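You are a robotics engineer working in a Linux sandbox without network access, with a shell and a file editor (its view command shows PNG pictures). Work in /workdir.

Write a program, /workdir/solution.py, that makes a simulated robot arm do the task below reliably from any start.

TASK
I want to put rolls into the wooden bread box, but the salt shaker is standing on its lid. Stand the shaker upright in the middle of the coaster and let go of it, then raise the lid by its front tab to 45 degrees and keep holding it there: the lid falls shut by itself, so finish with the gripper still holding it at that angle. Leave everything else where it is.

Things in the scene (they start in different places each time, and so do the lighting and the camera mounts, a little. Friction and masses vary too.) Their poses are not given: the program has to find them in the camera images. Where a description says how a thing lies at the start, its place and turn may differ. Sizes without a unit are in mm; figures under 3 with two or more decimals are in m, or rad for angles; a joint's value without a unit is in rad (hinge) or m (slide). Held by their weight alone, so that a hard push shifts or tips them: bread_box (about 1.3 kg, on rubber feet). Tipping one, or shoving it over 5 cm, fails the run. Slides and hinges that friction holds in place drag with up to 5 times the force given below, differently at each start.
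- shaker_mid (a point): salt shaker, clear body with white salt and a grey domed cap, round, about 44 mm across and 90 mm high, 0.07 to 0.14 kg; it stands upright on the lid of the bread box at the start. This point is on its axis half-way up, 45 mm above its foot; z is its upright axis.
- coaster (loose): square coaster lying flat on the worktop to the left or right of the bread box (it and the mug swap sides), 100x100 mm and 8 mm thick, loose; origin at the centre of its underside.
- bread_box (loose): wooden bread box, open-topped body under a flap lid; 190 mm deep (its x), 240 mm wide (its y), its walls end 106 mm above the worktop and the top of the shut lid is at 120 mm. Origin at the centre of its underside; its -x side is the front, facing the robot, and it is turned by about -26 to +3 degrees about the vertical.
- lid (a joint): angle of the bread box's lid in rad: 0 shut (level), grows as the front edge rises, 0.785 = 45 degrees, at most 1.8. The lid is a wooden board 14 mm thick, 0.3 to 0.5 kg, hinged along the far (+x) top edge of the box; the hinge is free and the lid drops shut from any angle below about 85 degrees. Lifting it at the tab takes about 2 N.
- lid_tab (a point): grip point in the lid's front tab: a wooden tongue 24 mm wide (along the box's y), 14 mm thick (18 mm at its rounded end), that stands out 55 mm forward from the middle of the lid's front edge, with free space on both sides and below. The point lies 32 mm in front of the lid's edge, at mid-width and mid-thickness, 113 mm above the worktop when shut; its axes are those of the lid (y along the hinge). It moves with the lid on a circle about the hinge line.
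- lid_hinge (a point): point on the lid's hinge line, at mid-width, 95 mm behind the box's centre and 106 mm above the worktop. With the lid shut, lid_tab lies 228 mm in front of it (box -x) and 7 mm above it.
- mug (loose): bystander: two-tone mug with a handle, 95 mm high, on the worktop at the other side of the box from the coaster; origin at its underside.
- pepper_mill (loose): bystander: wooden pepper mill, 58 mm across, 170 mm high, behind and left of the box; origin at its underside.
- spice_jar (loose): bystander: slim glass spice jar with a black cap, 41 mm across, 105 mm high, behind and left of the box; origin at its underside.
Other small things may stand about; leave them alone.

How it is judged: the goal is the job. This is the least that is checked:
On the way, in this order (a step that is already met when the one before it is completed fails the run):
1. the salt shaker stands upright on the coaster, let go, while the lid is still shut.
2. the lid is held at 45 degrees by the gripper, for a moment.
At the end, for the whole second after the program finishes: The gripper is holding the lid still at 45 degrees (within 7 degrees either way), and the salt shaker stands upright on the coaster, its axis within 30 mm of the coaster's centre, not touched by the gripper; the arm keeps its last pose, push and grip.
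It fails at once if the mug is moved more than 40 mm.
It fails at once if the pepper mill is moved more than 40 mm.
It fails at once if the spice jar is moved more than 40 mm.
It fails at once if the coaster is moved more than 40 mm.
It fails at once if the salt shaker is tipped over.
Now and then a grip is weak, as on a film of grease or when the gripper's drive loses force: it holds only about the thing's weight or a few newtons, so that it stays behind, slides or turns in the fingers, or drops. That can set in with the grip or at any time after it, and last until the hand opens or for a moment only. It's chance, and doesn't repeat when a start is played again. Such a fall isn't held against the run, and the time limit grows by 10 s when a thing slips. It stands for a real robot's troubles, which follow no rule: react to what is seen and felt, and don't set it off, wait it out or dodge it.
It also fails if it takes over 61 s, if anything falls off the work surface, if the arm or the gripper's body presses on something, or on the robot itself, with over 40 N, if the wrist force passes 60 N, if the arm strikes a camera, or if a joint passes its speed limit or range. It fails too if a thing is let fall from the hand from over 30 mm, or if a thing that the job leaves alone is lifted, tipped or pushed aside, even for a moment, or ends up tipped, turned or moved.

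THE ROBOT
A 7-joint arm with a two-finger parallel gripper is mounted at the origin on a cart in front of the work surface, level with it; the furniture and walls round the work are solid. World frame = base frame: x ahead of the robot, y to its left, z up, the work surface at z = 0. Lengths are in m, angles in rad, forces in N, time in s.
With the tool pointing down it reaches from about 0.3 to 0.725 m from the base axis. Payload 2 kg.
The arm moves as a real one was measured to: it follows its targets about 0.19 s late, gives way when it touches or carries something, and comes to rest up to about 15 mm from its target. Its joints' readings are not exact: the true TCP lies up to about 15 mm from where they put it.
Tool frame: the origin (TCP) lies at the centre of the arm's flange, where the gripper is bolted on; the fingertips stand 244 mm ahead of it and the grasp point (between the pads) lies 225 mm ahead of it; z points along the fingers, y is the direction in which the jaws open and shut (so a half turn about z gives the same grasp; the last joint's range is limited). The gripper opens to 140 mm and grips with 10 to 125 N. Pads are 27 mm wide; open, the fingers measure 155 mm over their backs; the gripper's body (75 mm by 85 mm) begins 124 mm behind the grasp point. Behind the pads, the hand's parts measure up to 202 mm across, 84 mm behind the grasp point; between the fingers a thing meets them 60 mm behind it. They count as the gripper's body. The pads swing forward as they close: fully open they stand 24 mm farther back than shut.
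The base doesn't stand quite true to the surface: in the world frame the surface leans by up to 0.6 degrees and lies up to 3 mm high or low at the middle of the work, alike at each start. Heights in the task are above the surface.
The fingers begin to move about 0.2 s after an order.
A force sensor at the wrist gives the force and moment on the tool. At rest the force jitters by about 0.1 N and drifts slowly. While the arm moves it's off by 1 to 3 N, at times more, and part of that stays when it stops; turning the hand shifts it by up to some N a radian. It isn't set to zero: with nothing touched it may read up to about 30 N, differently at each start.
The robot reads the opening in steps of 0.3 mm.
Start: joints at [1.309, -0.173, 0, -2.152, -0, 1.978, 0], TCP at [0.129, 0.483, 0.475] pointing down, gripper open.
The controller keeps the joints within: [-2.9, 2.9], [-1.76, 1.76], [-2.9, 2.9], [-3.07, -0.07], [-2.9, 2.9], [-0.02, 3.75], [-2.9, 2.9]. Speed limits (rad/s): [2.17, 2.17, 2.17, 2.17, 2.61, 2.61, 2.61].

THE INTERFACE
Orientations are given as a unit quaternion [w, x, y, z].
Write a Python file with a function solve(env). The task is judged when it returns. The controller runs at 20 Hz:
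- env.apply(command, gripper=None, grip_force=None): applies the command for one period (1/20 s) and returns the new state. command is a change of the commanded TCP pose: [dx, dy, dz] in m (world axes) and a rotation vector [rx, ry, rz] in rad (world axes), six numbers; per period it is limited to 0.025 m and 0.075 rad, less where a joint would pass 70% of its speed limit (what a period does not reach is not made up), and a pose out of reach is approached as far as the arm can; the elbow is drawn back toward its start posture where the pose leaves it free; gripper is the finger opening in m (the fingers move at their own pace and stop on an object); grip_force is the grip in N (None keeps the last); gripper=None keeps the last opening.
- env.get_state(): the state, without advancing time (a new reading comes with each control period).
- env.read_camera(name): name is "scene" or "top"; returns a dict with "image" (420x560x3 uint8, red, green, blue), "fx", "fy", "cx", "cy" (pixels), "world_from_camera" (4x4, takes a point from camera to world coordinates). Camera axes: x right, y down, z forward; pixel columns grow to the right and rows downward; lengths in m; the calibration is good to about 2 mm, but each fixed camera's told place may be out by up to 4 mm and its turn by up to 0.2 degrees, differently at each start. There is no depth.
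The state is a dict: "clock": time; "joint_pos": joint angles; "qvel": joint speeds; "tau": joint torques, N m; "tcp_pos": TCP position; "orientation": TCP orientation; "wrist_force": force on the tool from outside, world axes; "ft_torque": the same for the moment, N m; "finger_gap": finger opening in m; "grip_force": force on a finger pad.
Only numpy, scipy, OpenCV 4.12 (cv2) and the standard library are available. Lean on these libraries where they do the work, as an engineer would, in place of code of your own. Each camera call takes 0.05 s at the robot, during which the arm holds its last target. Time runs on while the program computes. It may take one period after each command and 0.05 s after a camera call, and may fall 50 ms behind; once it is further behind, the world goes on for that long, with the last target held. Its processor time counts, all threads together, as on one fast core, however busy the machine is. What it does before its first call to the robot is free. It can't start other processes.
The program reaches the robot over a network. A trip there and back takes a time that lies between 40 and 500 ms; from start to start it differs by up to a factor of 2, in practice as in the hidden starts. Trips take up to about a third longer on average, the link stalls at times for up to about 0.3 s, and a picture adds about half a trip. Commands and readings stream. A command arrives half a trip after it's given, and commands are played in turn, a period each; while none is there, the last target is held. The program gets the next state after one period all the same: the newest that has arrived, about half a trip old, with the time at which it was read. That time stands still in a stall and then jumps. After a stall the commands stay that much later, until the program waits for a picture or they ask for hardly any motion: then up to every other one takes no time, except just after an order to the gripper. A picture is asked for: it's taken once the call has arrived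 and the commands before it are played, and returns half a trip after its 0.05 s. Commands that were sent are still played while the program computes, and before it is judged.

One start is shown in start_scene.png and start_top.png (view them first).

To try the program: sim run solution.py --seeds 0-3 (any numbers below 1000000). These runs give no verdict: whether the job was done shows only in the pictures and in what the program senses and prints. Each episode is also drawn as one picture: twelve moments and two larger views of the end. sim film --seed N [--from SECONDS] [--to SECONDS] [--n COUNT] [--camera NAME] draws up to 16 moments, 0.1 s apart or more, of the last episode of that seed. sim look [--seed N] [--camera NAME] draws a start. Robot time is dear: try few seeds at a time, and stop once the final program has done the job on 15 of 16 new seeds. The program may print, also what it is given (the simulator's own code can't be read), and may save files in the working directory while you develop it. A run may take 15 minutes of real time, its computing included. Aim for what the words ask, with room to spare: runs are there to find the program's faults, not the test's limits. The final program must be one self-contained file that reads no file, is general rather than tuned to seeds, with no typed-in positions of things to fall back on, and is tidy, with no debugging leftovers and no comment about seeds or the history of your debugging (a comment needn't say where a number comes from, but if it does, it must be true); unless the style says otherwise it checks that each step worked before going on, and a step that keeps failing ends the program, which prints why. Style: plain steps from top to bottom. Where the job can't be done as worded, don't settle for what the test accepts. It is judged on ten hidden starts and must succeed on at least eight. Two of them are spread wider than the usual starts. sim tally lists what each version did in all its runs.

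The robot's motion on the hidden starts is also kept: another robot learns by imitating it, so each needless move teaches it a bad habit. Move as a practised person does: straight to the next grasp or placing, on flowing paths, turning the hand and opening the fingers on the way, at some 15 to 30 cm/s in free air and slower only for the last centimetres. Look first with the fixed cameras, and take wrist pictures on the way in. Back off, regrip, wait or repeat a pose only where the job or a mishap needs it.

View /workdir/start_scene.png

View /workdir/start_top.png

```bash
cd /workdir; ls -la; sim --help; sim run --help; sim look --help; sim film --help; nproc; python3 -V
```

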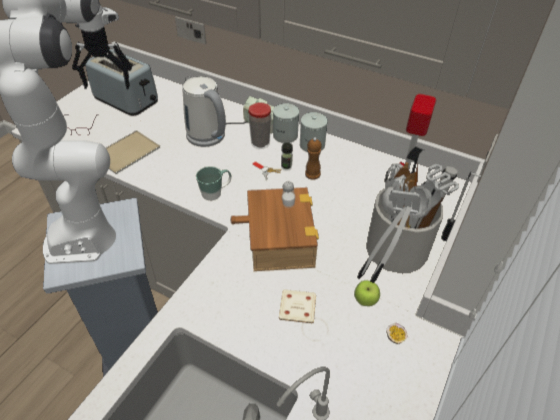

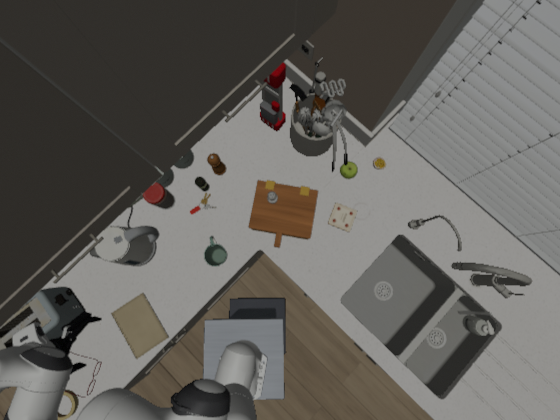

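```text
total 608
drwxr-xr-x  3 agent agent   4096 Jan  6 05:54 .
drwxr-xr-x 23 root  root    4096 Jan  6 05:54 ..
drwxr-xr-x  2 agent agent   4096 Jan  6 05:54 pics
-rw-r--r--  1 agent agent 331137 Jan  1  1970 start_scene.png
-rw-r--r--  1 agent agent 276836 Jan  1  1970 start_top.png
usage: sim [-h] {run,look,film,tally} ...

positional arguments:
  {run,look,film,tally}

options:
  -h, --help            show this help message and exit
usage: sim run [-h] [--seeds SEEDS] [--film] program

positional arguments:
  program

options:
  -h, --help     show this help message and exit
  --seeds SEEDS
  --film
usage: sim look [-h] [--seed SEED] [--camera CAMERA]

options:
  -h, --help       show this help message and exit
  --seed SEED
  --camera CAMERA
usage: sim film [-h] [--seed SEED] [--from START] [--to STOP] [--n N]
                [--camera CAMERA]

options:
  -h, --help       show this help message and exit
  --seed SEED
  --from START
  --to STOP
  --n N
  --camera CAMERA
4
Python 3.13.15
```

```bash
cd /workdir; mkdir -p d; cat > grab.py <<'E'
import numpy as np, pickle, time
def solve(env):
    s=env.get_state()
    out={'state':s}
    for n in ('scene','top'):
        out[n]=env.read_camera(n)
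        print(n,{k:v for k,v in out[n].items() if k!='image'})
    out['scene2']=env.read_camera('scene')
    print(s, env.get_state()['clock'])
    pickle.dump(out,open('d/g_%d.pkl'%(time.time()*1000),'wb'))
E
sim run grab.py --seeds 0-1; sim look --seed 2; ls -la pics d
```

```text
seed 0: ran (1.66 s)
  peaks (forces smoothed over 0.04 s; joint_speed as a share of its limit): {'wrist_N': 0.06, 'joint_speed': 0.0}
  printed:
    scene {'fx': 491.129108852139, 'fy': 491.129108852139, 'cx': 274.5846765603517, 'cy': 212.91850495241928, 'world_from_camera': array([[ 0.9545216 , -0.22489553,  0.19573072,  0.26558656],
           [-0.2976474 , -0.68103394,  0.66902825, -1.16477086],
           [-0.0171622 , -0.69686065, -0.71700118,  1.2078559 ],
           [ 0.        ,  0.        ,  0.        ,  1.        ]])}
    top {'fx': 335.20583023148913, 'fy': 335.20583023148913, 'cx': 277.25107561739713, 'cy': 208.03391074186823, 'world_from_camera': array([[ 0.00402338, -0.98307439,  0.18316263,  0.34854863],
           [-0.99998377, -0.00321653,  0.00470198, -0.12927202],
           [-0.00403325, -0.18317858, -0.98307138,  1.41253518],
           [ 0.        ,  0.        ,  0.        ,  1.        ]])}
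    {'clock': 0.0, 'joint_pos': array([ 1.30897290e+00, -1.74246022e-01, -4.01053340e-04, -2.15097675e+00,
           -5.91609366e-08,  1.97856988e+00,  6.05245983e-06]), 'qvel': array([-0.00231489, -0.00080698, -0.00194623,  0.0004226 ,  0.00111068,
            0.00384014,  0.00051251]), 'tau': array([  0.16603254, -25.43265049,   0.04346194,  23.62697718,
             0.6584916 ,   2.45492783,  -0.04195354]), 'tcp_pos': array([0.12963054, 0.48293984, 0.47587628]), 'orientation': array([-5.87210133e-04,  7.93482381e-01,  6.08592527e-01,  7.08516874e-04]), 'wrist_force': array([  7.28175408,  13.97139114, -23.40053946]), 'ft_torque': array([ 0.36523149, -0.45830584, -0.16176118]), 'grip_force': 0.0, 'finger_gap': 0.139988} 0.3333
seed 1: ran (1.69 s)
  peaks (forces smoothed over 0.04 s; joint_speed as a share of its limit): {'wrist_N': 0.06, 'joint_speed': 0.0}
  printed:
    scene {'fx': 491.129108852139, 'fy': 491.129108852139, 'cx': 274.5846765603517, 'cy': 212.91850495241928, 'world_from_camera': array([[ 0.95519774, -0.20949053,  0.20907173,  0.28085995],
           [-0.29594836, -0.68426784,  0.66647737, -1.1470008 ],
           [ 0.00344037, -0.69849212, -0.71560948,  1.21266207],
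           [ 0.        ,  0.        ,  0.        ,  1.        ]])}
    top {'fx': 335.20583023148913, 'fy': 335.20583023148913, 'cx': 277.25107561739713, 'cy': 208.03391074186823, 'world_from_camera': array([[-0.01918689, -0.98712582,  0.15879068,  0.35081865],
           [-0.9998147 ,  0.0191906 , -0.00151018, -0.14069853],
           [-0.00155655, -0.15879023, -0.98731112,  1.40958056],
           [ 0.        ,  0.        ,  0.        ,  1.        ]])}
    {'clock': 0.0, 'joint_pos': array([ 1.30897678e+00, -1.74242469e-01, -4.06459781e-04, -2.15098061e+00,
            1.03596697e-06,  1.97858013e+00, -1.61017539e-06]), 'qvel': array([-1.98357396e-03,  3.44439128e-05,  2.37644412e-03,  2.38265390e-03,
            1.39508069e-03,  2.12034745e-03,  1.16162223e-03]), 'tau': array([  0.16930127, -25.40832806,   0.05515462,  23.65593032,
             0.68015772,   2.46426935,  -0.04233436]), 'tcp_pos': array([0.12963154, 0.4829405 , 0.47587358]), 'orientation': array([-5.88842051e-04,  7.93480621e-01,  6.08594819e-01,  7.09056293e-04]), 'wrist_force': array([  2.07390215, -13.33654651,  -6.03460995]), 'ft_torque': array([-0.15461675,  0.03297642, -0.14148323]), 'grip_force': 0.0, 'finger_gap': 0.139988} 0.3667
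2 run
picture: /workdir/pics/look_1.png
d:
total 4152
drwxr-xr-x 2 agent agent    4096 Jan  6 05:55 .
drwxr-xr-x 4 agent agent    4096 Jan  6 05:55 ..
-rw-r--r-- 1 agent agent 2118427 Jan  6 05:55 g_1799214916006.pkl
-rw-r--r-- 1 agent agent 2118427 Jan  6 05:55 g_1799214916178.pkl

pics:
total 336
drwxr-xr-x 2 agent agent   4096 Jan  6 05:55 .
drwxr-xr-x 4 agent agent   4096 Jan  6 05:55 ..
-rw-r--r-- 1 agent agent 332719 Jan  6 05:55 look_1.png
```

View /workdir/pics/look_1.png

```bash
cd /workdir; sed -i '/print/d' grab.py; sim run grab.py --seeds 2-15 | grep -c ran; python3 -c "
import glob,os
for i,f in enumerate(sorted(glob.glob('d/g_*'))): os.rename(f,'d/s%02d.pkl'%i)
"; ls d; cat > mont.py <<'E'
import pickle,glob,cv2,numpy as np
def proj(c,p):
    T=np.linalg.inv(c['world_from_camera']);q=T[:3,:3]@p+T[:3,3];return np.array([c['fx']*q[0]/q[2]+c['cx'],c['fy']*q[1]/q[2]+c['cy']])
fs=sorted(glob.glob('d/s??.pkl'))
for n,w,h,k in (('scene',200,200,2.5),('top',200,140,2.5)):
    t=[]
    for f in fs:
        c=pickle.load(open(f,'rb'))[n]; u=proj(c,np.array([.55,-.14,.05]))
        im=cv2.getRectSubPix(c['image'],(w,h),tuple(np.round(u)+.5))
        t.append(cv2.resize(im,None,fx=k,fy=k,interpolation=cv2.INTER_CUBIC)[:,:,::-1])
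    cv2.imwrite('m_%s.png'%n,np.vstack([np.hstack(t[i:i+4]) for i in range(0,16,4)]))
E
python3 mont.py
```

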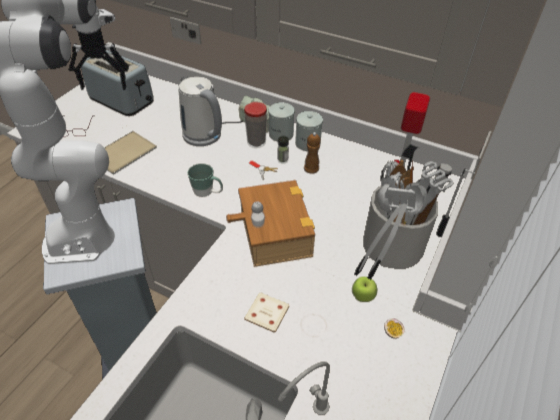

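```text
14
s00.pkl
s01.pkl
s02.pkl
s03.pkl
s04.pkl
s05.pkl
s06.pkl
s07.pkl
s08.pkl
s09.pkl
s10.pkl
s11.pkl
s12.pkl
s13.pkl
s14.pkl
s15.pkl
```

View /workdir/m_scene.png

View /workdir/m_top.png

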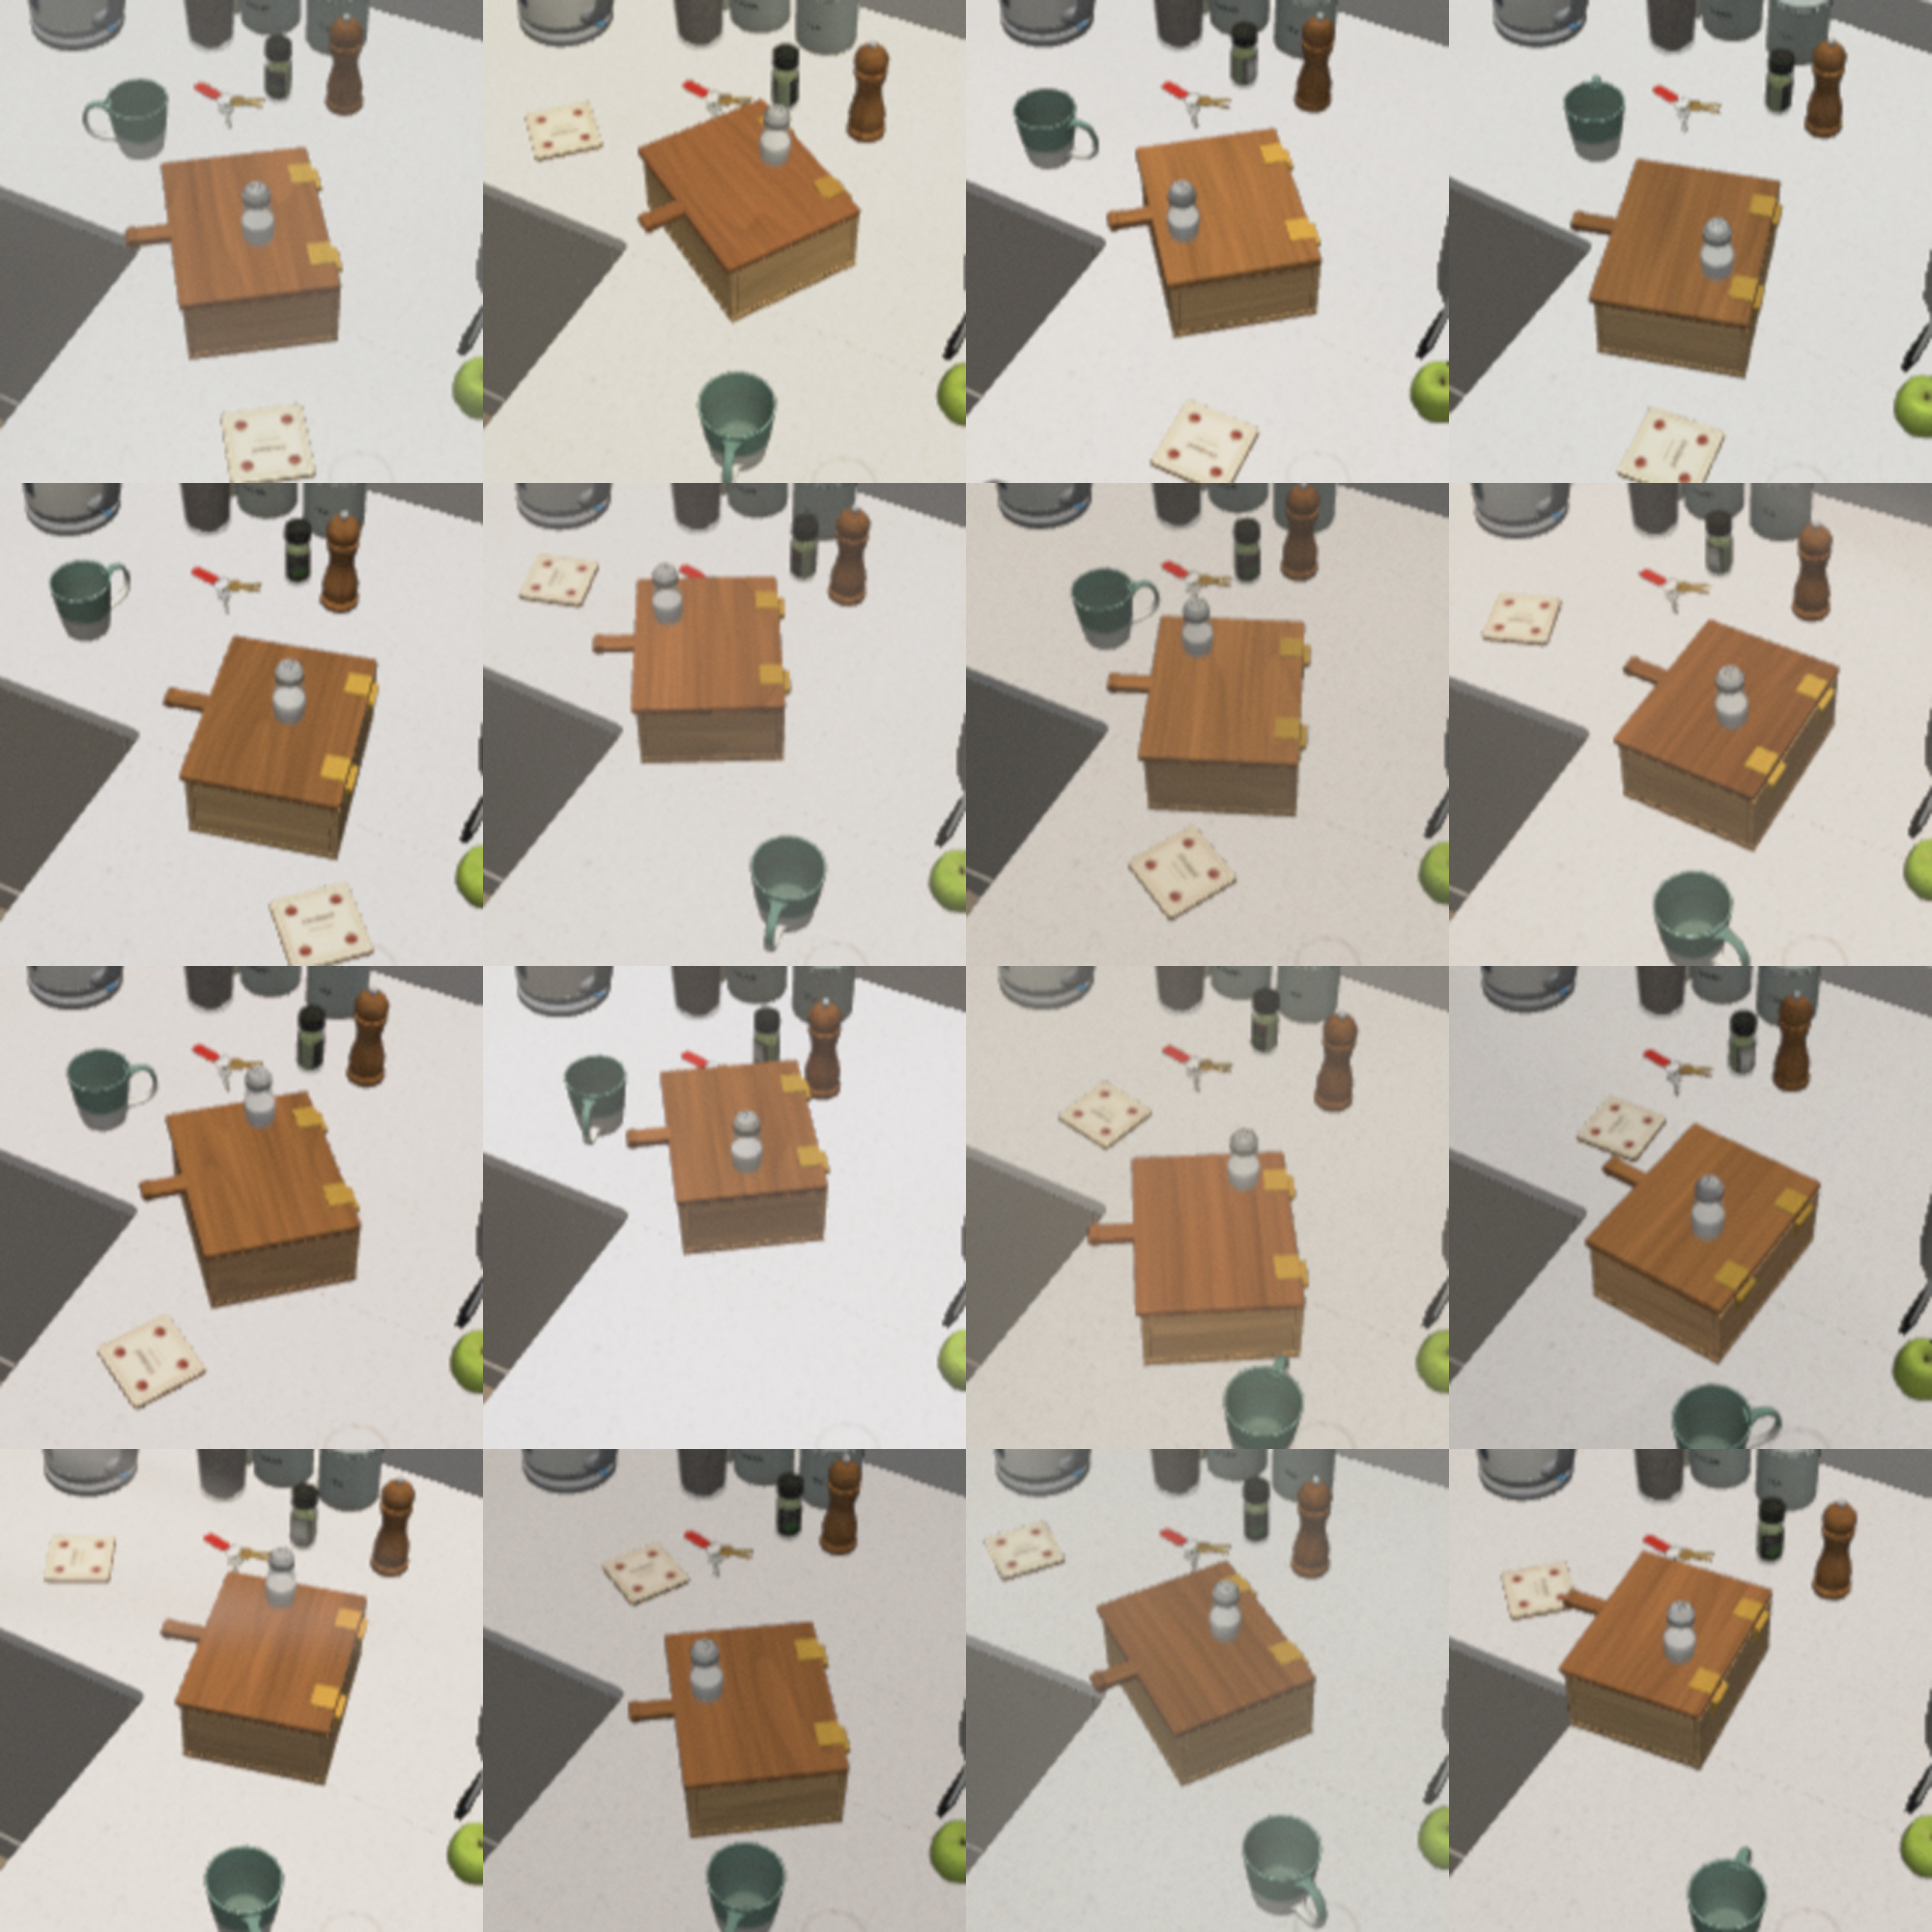

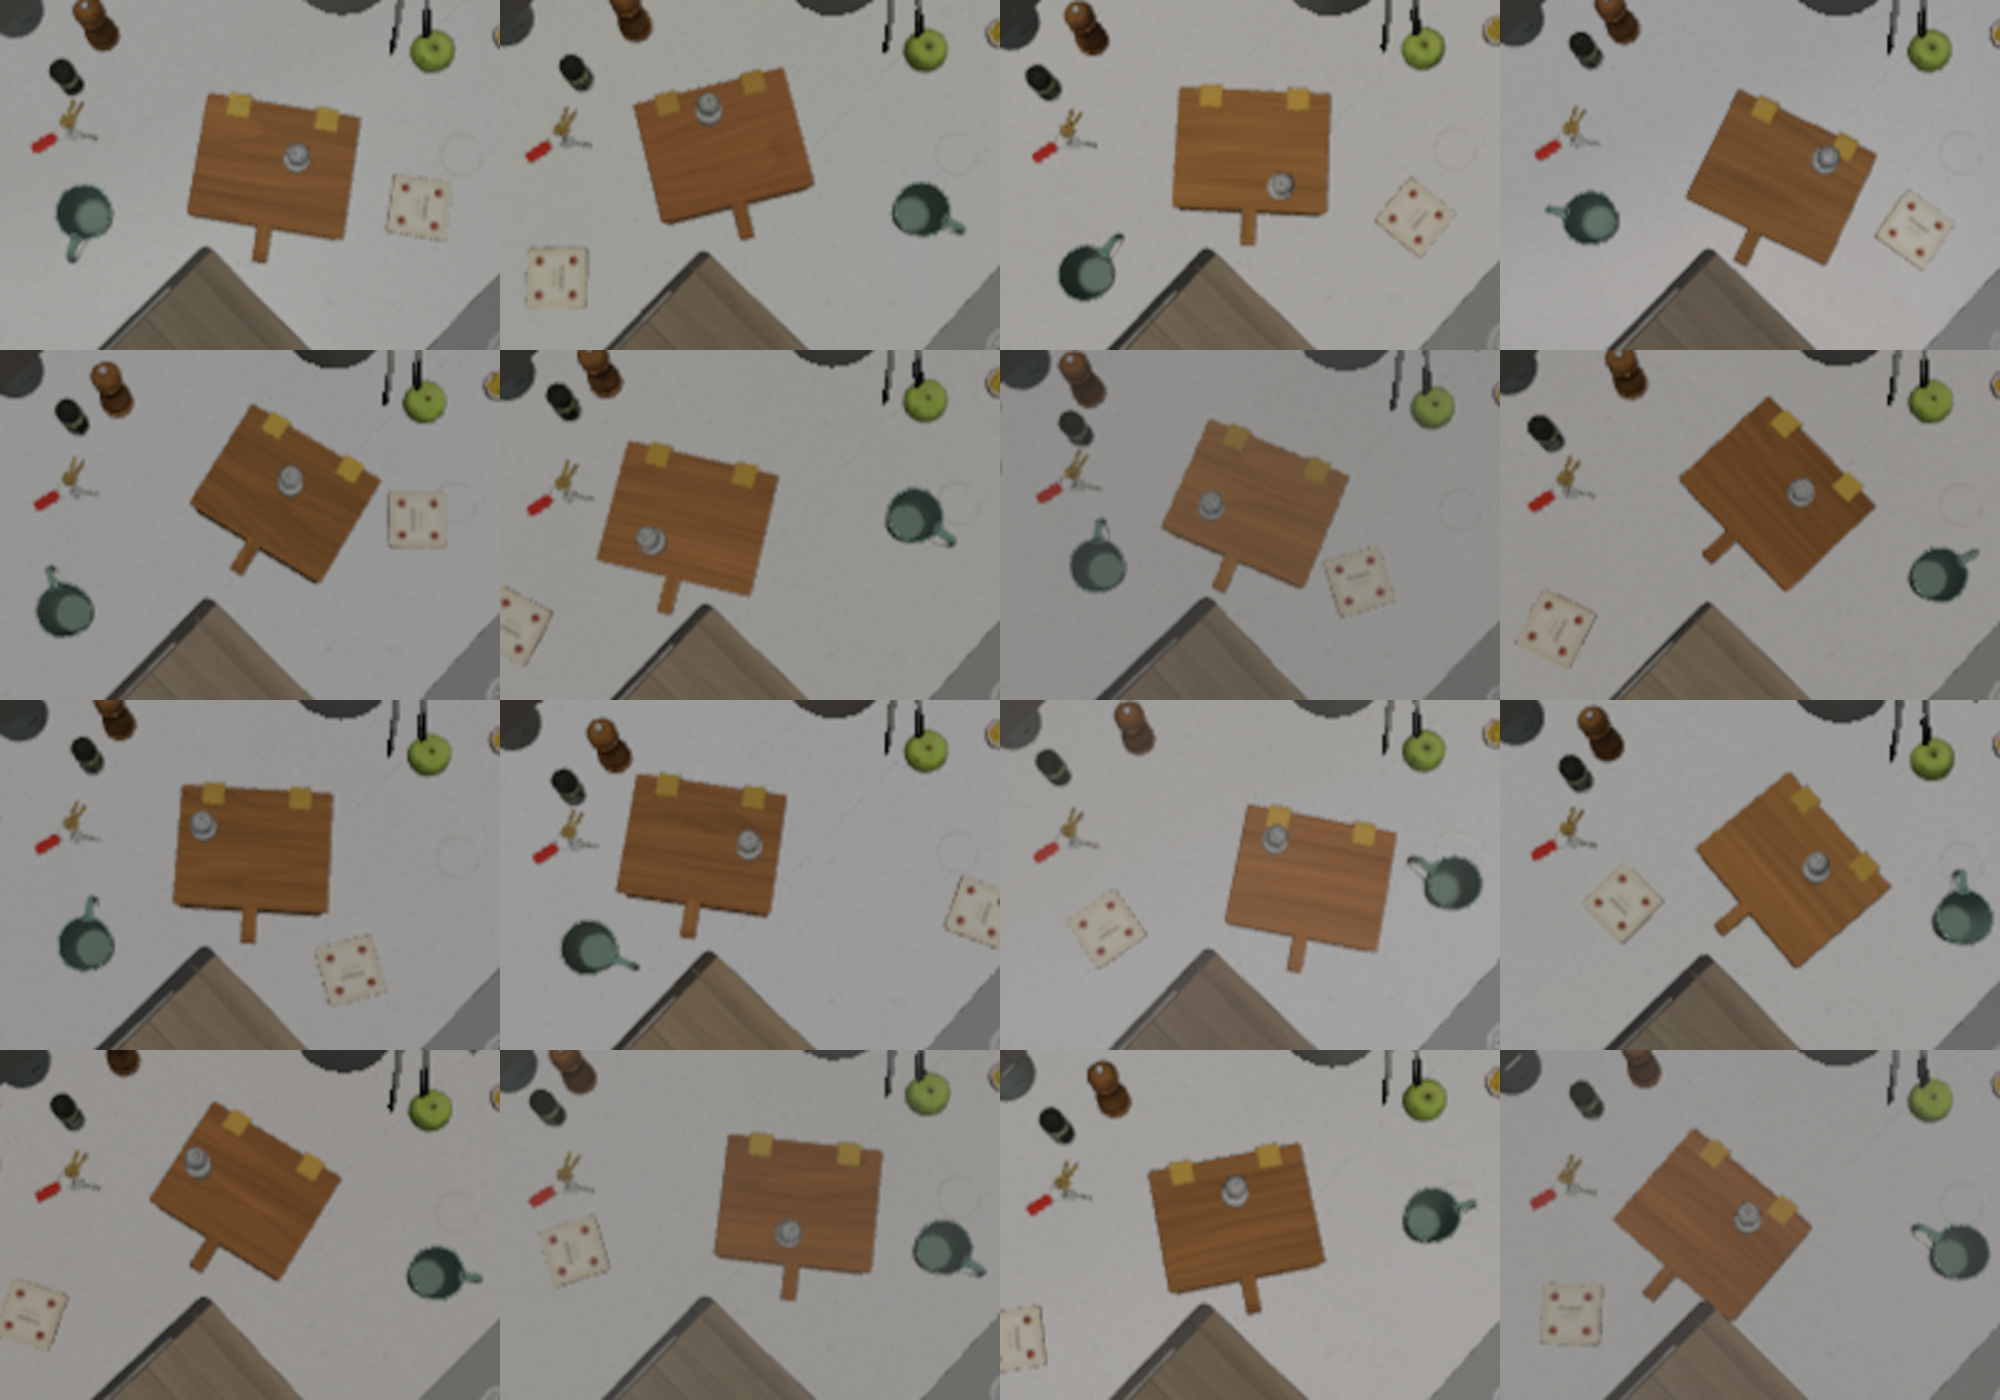

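```bash
cd /workdir; cat > u.py <<'E'
import pickle,glob,cv2,numpy as np
def proj(c,p):
    T=c['world_from_camera'];q=(np.asarray(p)-T[:3,3])@T[:3,:3];return np.stack([c['fx']*q[...,0]/q[...,2]+c['cx'],c['fy']*q[...,1]/q[...,2]+c['cy']],-1)
def back(c,uv,z):
    T=c['world_from_camera'];uv=np.asarray(uv,float);d=np.stack([(uv[...,0]-c['cx'])/c['fx'],(uv[...,1]-c['cy'])/c['fy'],np.ones(uv.shape[:-1])],-1)@T[:3,:3].T
    return T[:3,3]+d*((z-T[2,3])/d[...,2:])
def L(i): return pickle.load(open('d/s%02d.pkl'%i,'rb'))
def crop(c,p,w,h,k):
    u=np.round(proj(c,p)).astype(int); x,y=u[0]-w//2,u[1]-h//2
    im=cv2.copyMakeBorder(c['image'],200,200,200,200,0)[y+200:y+h+200,x+200:x+w+200]
    return cv2.resize(im,None,fx=k,fy=k,interpolation=cv2.INTER_CUBIC)[:,:,::-1].copy(),np.array([x,y])
E
python3 -c "
from u import *
d=L(2);e=L(1)
cv2.imwrite('z.png',np.vstack([np.hstack([crop(x[n],[.53,-.14,.1],110,100,8)[0] for n in ('scene','top')]) for x in (d,e)]))
for i in (0,6,10,12):
  for n in ('scene','top'):
    c=L(i)[n];h=cv2.cvtColor(c['image'],cv2.COLOR_RGB2HSV)
    for p in ([.52,-.13,.12],[.35,-.3,0]):
      u=proj(c,p).astype(int);print(i,n,c['image'][u[1],u[0]],h[u[1],u[0]])
print(np.std(d['scene']['image'].astype(float)-d['scene2']['image']))
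"
```

View /workdir/z.png

```text
0 scene [153 112  79] [ 13 123 153]
0 scene [221 220 217] [ 23   5 221]
0 top [110  75  44] [ 14 153 110]
0 top [162 162 160] [ 30   3 162]
6 scene [153 108  69] [ 14 140 153]
6 scene [205 198 189] [ 17  20 205]
6 top [109  80  54] [ 14 129 109]
6 top [144 142 140] [ 15   7 144]
10 scene [166 118  82] [ 13 129 166]
10 scene [212 204 195] [ 16  20 212]
10 top [129  92  63] [ 13 130 129]
10 top [162 161 161] [  0   2 162]
12 scene [160 108  70] [ 13 143 160]
12 scene [225 219 214] [ 14  12 225]
12 top [107  70  39] [ 14 162 107]
12 top [149 147 143] [ 20  10 149]
1.592142509805696
```

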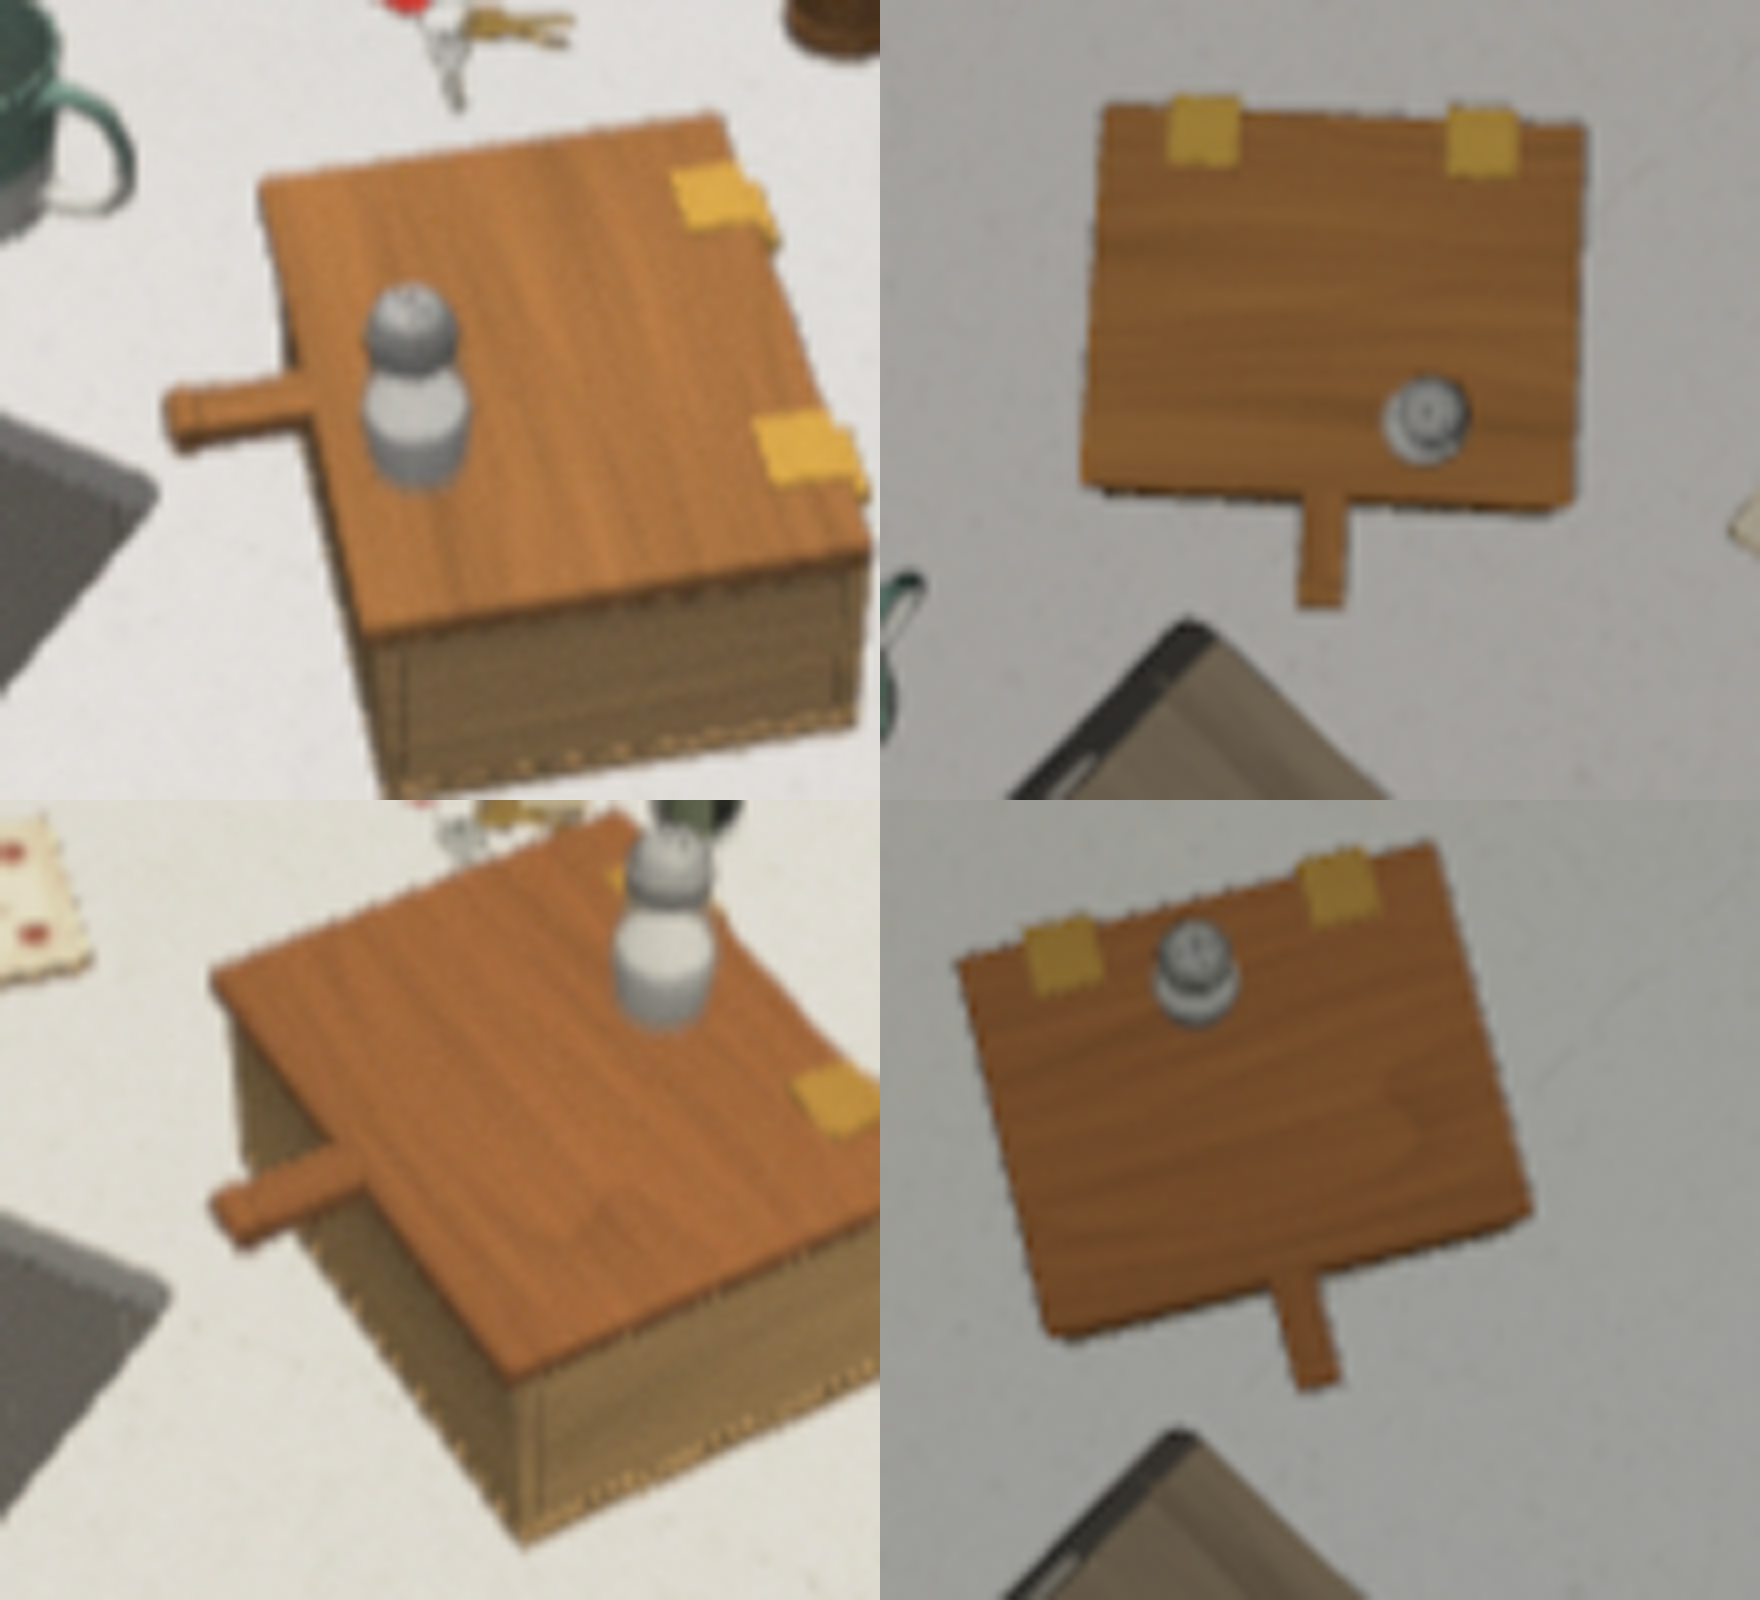

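```bash
cd /workdir; cat > vis.py <<'E'
import itertools

import cv2
import numpy as np
from scipy.optimize import least_squares
from scipy.spatial.transform import Rotation

UP = np.array([0.0, 0.0, 1.0])
LID_TOP = 0.120
HINGE = np.array([0.095, 0.0, 0.106])
TAB_FROM_HINGE = np.array([-0.228, 0.0, 0.007])
ZOOM = 3


def project(cam, points):
    pose = cam["world_from_camera"]
    p = (np.asarray(points) - pose[:3, 3]) @ pose[:3, :3]
    return p[..., :2] / p[..., 2:] * [cam["fx"], cam["fy"]] + [cam["cx"], cam["cy"]]


def on_plane(cam, pixels, z):
    pose = cam["world_from_camera"]
    xy = (np.asarray(pixels, float) - [cam["cx"], cam["cy"]]) / [cam["fx"], cam["fy"]]
    rays = xy @ pose[:3, :2].T + pose[:3, 2]
    return pose[:3, 3] + rays * (z - pose[2, 3]) / rays[..., 2:]


def block(xs, ys, zs):
    return np.array(list(itertools.product(xs, ys, zs)))


def turned(*profile):
    a = np.linspace(0, 2 * np.pi, 16, endpoint=False)
    return np.vstack([np.c_[r * np.cos(a), r * np.sin(a), np.full(16, z)] for r, z in profile])


BODY = block((-0.095, 0.095), (-0.120, 0.120), (0.003, 0.106))
BOARD = block((-0.101, 0.095), (-0.124, 0.124), (0.106, 0.120))
TAB = block((-0.156, -0.095), (-0.012, 0.012), (0.106, 0.120))
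SHAKER = [turned((0.019, 0.0), (0.022, 0.036), (0.014, 0.056)),
          turned((0.018, 0.064), (0.018, 0.076), (0.013, 0.086), (0.005, 0.090))]


def is_wood(rgb):
    return cv2.inRange(cv2.cvtColor(rgb, cv2.COLOR_RGB2HSV), (5, 80, 25), (27, 255, 255))


def outline(cam, classify, parts, margin):
    pixels = project(cam, np.vstack(parts))
    lo = np.maximum(pixels.min(0) - margin, 0).astype(int)
    hi = (pixels.max(0) + margin).astype(int) + 1
    patch = cv2.resize(cam["image"][lo[1]:hi[1], lo[0]:hi[0]], None, fx=ZOOM, fy=ZOOM)
    mask = classify(patch)
    edge = cv2.morphologyEx(mask, cv2.MORPH_GRADIENT, cv2.getStructuringElement(cv2.MORPH_CROSS, (3, 3)))
    return (np.argwhere(edge)[::3, ::-1] + 0.5) / ZOOM - 0.5 + lo


def outside(cam, parts, pixels):
    distances = []
    for part in parts:
        corners = project(cam, part)
        hull = corners[cv2.convexHull(corners.astype(np.float32), returnPoints=False).ravel()]
        sides = np.roll(hull, -1, 0) - hull
        normals = sides[:, ::-1] * [1, -1] / np.linalg.norm(sides, axis=1, keepdims=True)
        distances.append((pixels @ normals.T - (hull * normals).sum(1)).max(1))
    return np.min(distances, 0)


def fit_outline(cams, classify, model, guess, gate):
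    edges = [outline(cam, classify, model(guess), gate + 2) for cam in cams]
    for width in (gate, 1.5):
        near = [e[abs(outside(cam, model(guess), e)) < width] for cam, e in zip(cams, edges)]
        def misfit(values):
            parts = model(values)
            return np.concatenate([outside(cam, parts, e) for cam, e in zip(cams, near)])
        fit = least_squares(misfit, guess, loss="cauchy", f_scale=width / 3, x_scale=0.003, ftol=1e-4, max_nfev=15)
        guess = fit.x
    return guess, fit.fun


def box_parts(box):
    turn = Rotation.from_euler("z", box[2]).as_matrix()
    return [p @ turn.T + [box[0], box[1], 0] for p in (BODY, BOARD, TAB)]


def find_box(top, scene):
    mask = cv2.inRange(cv2.cvtColor(top["image"], cv2.COLOR_RGB2HSV), (5, 105, 50), (27, 255, 255))
    best = None
    for contour in cv2.findContours(mask, cv2.RETR_EXTERNAL, cv2.CHAIN_APPROX_NONE)[0]:
        if cv2.contourArea(contour) < 1000: continue
        blob = cv2.drawContours(np.zeros_like(mask), [contour], -1, 255, -1)
        blob = cv2.morphologyEx(blob, cv2.MORPH_OPEN, cv2.getStructuringElement(cv2.MORPH_ELLIPSE, (13, 13)))
        if not blob.any(): continue
        xy = on_plane(top, np.argwhere(blob)[:, ::-1], LID_TOP)[:, :2]
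        centre, size, deg = cv2.minAreaRect(xy.astype(np.float32))
        err = np.abs(np.sort(size) - [0.196, 0.246]).max()
        yaw = np.radians((deg + (90 if size[0] > size[1] else 0) + 90) % 180 - 90)
        if best is None or err < best[0]: best = err, [*centre, yaw]
    return best
E
cat > t1.py <<'E'
from u import *
from vis import *
import time
t=[]
for i in range(16):
    d=L(i);top,sc=d['top'],d['scene']
    t0=time.time()
    e,g=find_box(top,sc)
    b,f=fit_outline([top,sc],is_wood,box_parts,g,4)
    t1=time.time()-t0
    bt,ft=fit_outline([top],is_wood,box_parts,b,2);bs,fs=fit_outline([sc],is_wood,box_parts,b,2)
    lid=np.zeros((420,560),np.uint8);R=Rotation.from_euler('z',b[2]).as_matrix()
    cv2.fillConvexPoly(lid,np.round(proj(top,np.array([[-.09,-.115,.12],[-.09,.115,.12],[.087,.115,.12],[.087,-.115,.12]])@R.T+[b[0],b[1],0])).astype(np.int32),255)
    m=cv2.morphologyEx(lid&~is_wood(top['image']),cv2.MORPH_OPEN,np.ones((3,3)))
    g=back(top,np.argwhere(m).mean(0)[::-1],.17)[:2]
    mod=lambda v:[p+[v[0],v[1],.12] for p in SHAKER]
    s,f2=fit_outline([top,sc],is_wood,mod,g,3)
    st,_=fit_outline([top],is_wood,mod,s,2);ss,_=fit_outline([sc],is_wood,mod,s,2)
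    print(i,'%.3f'%e,b.round(3),((bt-bs)*1000).round(1),'%.2f %.2f t%.2f'%(f.mean(),f.std(),t1),s.round(3),((s-g)*1e3).round(1),((st-ss)*1e3).round(1),'%.2f %.2f'%(f2.mean(),f2.std()))
    if i in (1,2,8,15):
      row=[]
      for c in (sc,top):
        im,o=crop(c,[b[0],b[1],.1],130,110,6)
        for p in box_parts(b)+mod(s):
            cv2.polylines(im,[cv2.convexHull(((proj(c,p)-o+.5)*6-.5).round().astype(np.int32))],True,(255,0,0),1)
        row.append(im)
      t.append(np.hstack(row))
cv2.imwrite('z.png',np.vstack(t[:3]))
E
OMP_NUM_THREADS=1 python3 t1.py
```

View /workdir/z.png

```text
0 0.010 [ 0.553 -0.177 -0.159] [ 5.5 -1.1  2.2] -0.31 0.69 t0.10 [ 0.554 -0.203] [-0.5  6.5] [ 1.7 -8.9] -0.04 0.71
1 0.008 [ 0.593 -0.1    0.237] [-4.  -4.2 -0.7] -0.53 0.62 t0.10 [ 0.639 -0.078] [8.  4.8] [-6.2 -6.7] -0.26 0.77
2 0.008 [ 0.582 -0.147 -0.069] [ 4.1 -2.8 -7.2] -0.25 0.60 t0.07 [ 0.508 -0.188] [-2.8  1.5] [ 5.5 -2.8] -0.31 0.60
3 0.005 [ 0.539 -0.197 -0.458] [ 2.7  5.  -6.6] -0.59 0.73 t0.07 [ 0.552 -0.259] [ 1.1 -0.5] [ 1.  -0.6] -0.35 0.39
4 0.008 [ 0.593 -0.199 -0.556] [  0.1  -7.8 -12.5] -0.63 0.73 t0.09 [ 0.594 -0.204] [0.3 1.5] [ 1.8 -5.2] -0.38 0.50
5 0.007 [ 0.559 -0.045 -0.255] [  0.2  -4.1 -10.1] -0.50 0.65 t0.10 [0.513 0.007] [0.6 1.7] [ 0.7 -2.9] -0.22 0.37
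6 0.005 [ 0.579 -0.147 -0.371] [ 1.6 -5.4 -2. ] -0.24 0.68 t0.11 [ 0.558 -0.08 ] [1.9 1.2] [ -3.8 -16. ] -0.24 0.48
7 0.008 [ 0.595 -0.187 -0.812] [ -1.7  -3.8 -37.2] -0.59 0.62 t0.09 [ 0.583 -0.217] [2.7 0.4] [-2.2 -3. ] -0.33 0.48
8 0.009 [ 0.583 -0.147 -0.047] [ 6.2 -2.9 -6.6] -0.21 0.61 t0.05 [ 0.603 -0.071] [-1.4 -1. ] [  3.2 -15.8] -0.07 0.77
9 0.007 [ 0.597 -0.069 -0.187] [-1.8  5.7  4.8] -0.57 0.57 t0.11 [ 0.58  -0.141] [5.1 1.3] [-4.6 -3.4] -0.33 0.50
10 0.008 [ 0.537 -0.237 -0.218] [ 0.5 -3.9 -6.3] -0.41 0.56 t0.07 [ 0.587 -0.181] [ 3.4 -0.1] [ -6.  -12.7] -0.28 0.49
11 0.006 [ 0.555 -0.21  -0.831] [  0.   -3.7 -44.3] -0.69 0.68 t0.15 [ 0.544 -0.242] [2.1 0.1] [-0.4 -3. ] -0.38 0.37
12 0.007 [ 0.601 -0.133 -0.512] [ -1.   -0.7 -14.9] -0.48 0.59 t0.08 [ 0.626 -0.056] [3.3 1.1] [0.3 2. ] -0.02 0.43
13 0.007 [ 0.572 -0.219 -0.125] [ 7.2 -6.9 -3.1] -0.58 0.75 t0.09 [ 0.513 -0.201] [-2.9  1.3] [ 5.5 -0. ] -0.41 0.63
14 0.007 [ 0.558 -0.123  0.162] [-5.2  3.7 -1.1] -0.56 0.63 t0.06 [ 0.583 -0.121] [2.6 1.7] [-1.2 -4.1] -0.21 0.47
15 0.004 [ 0.544 -0.082 -0.695] [ -1.1  -7.  -30. ] -0.61 0.66 t0.06 [ 0.539 -0.139] [1.2 0.7] [ 1.2 -3.2] -0.33 0.50
```

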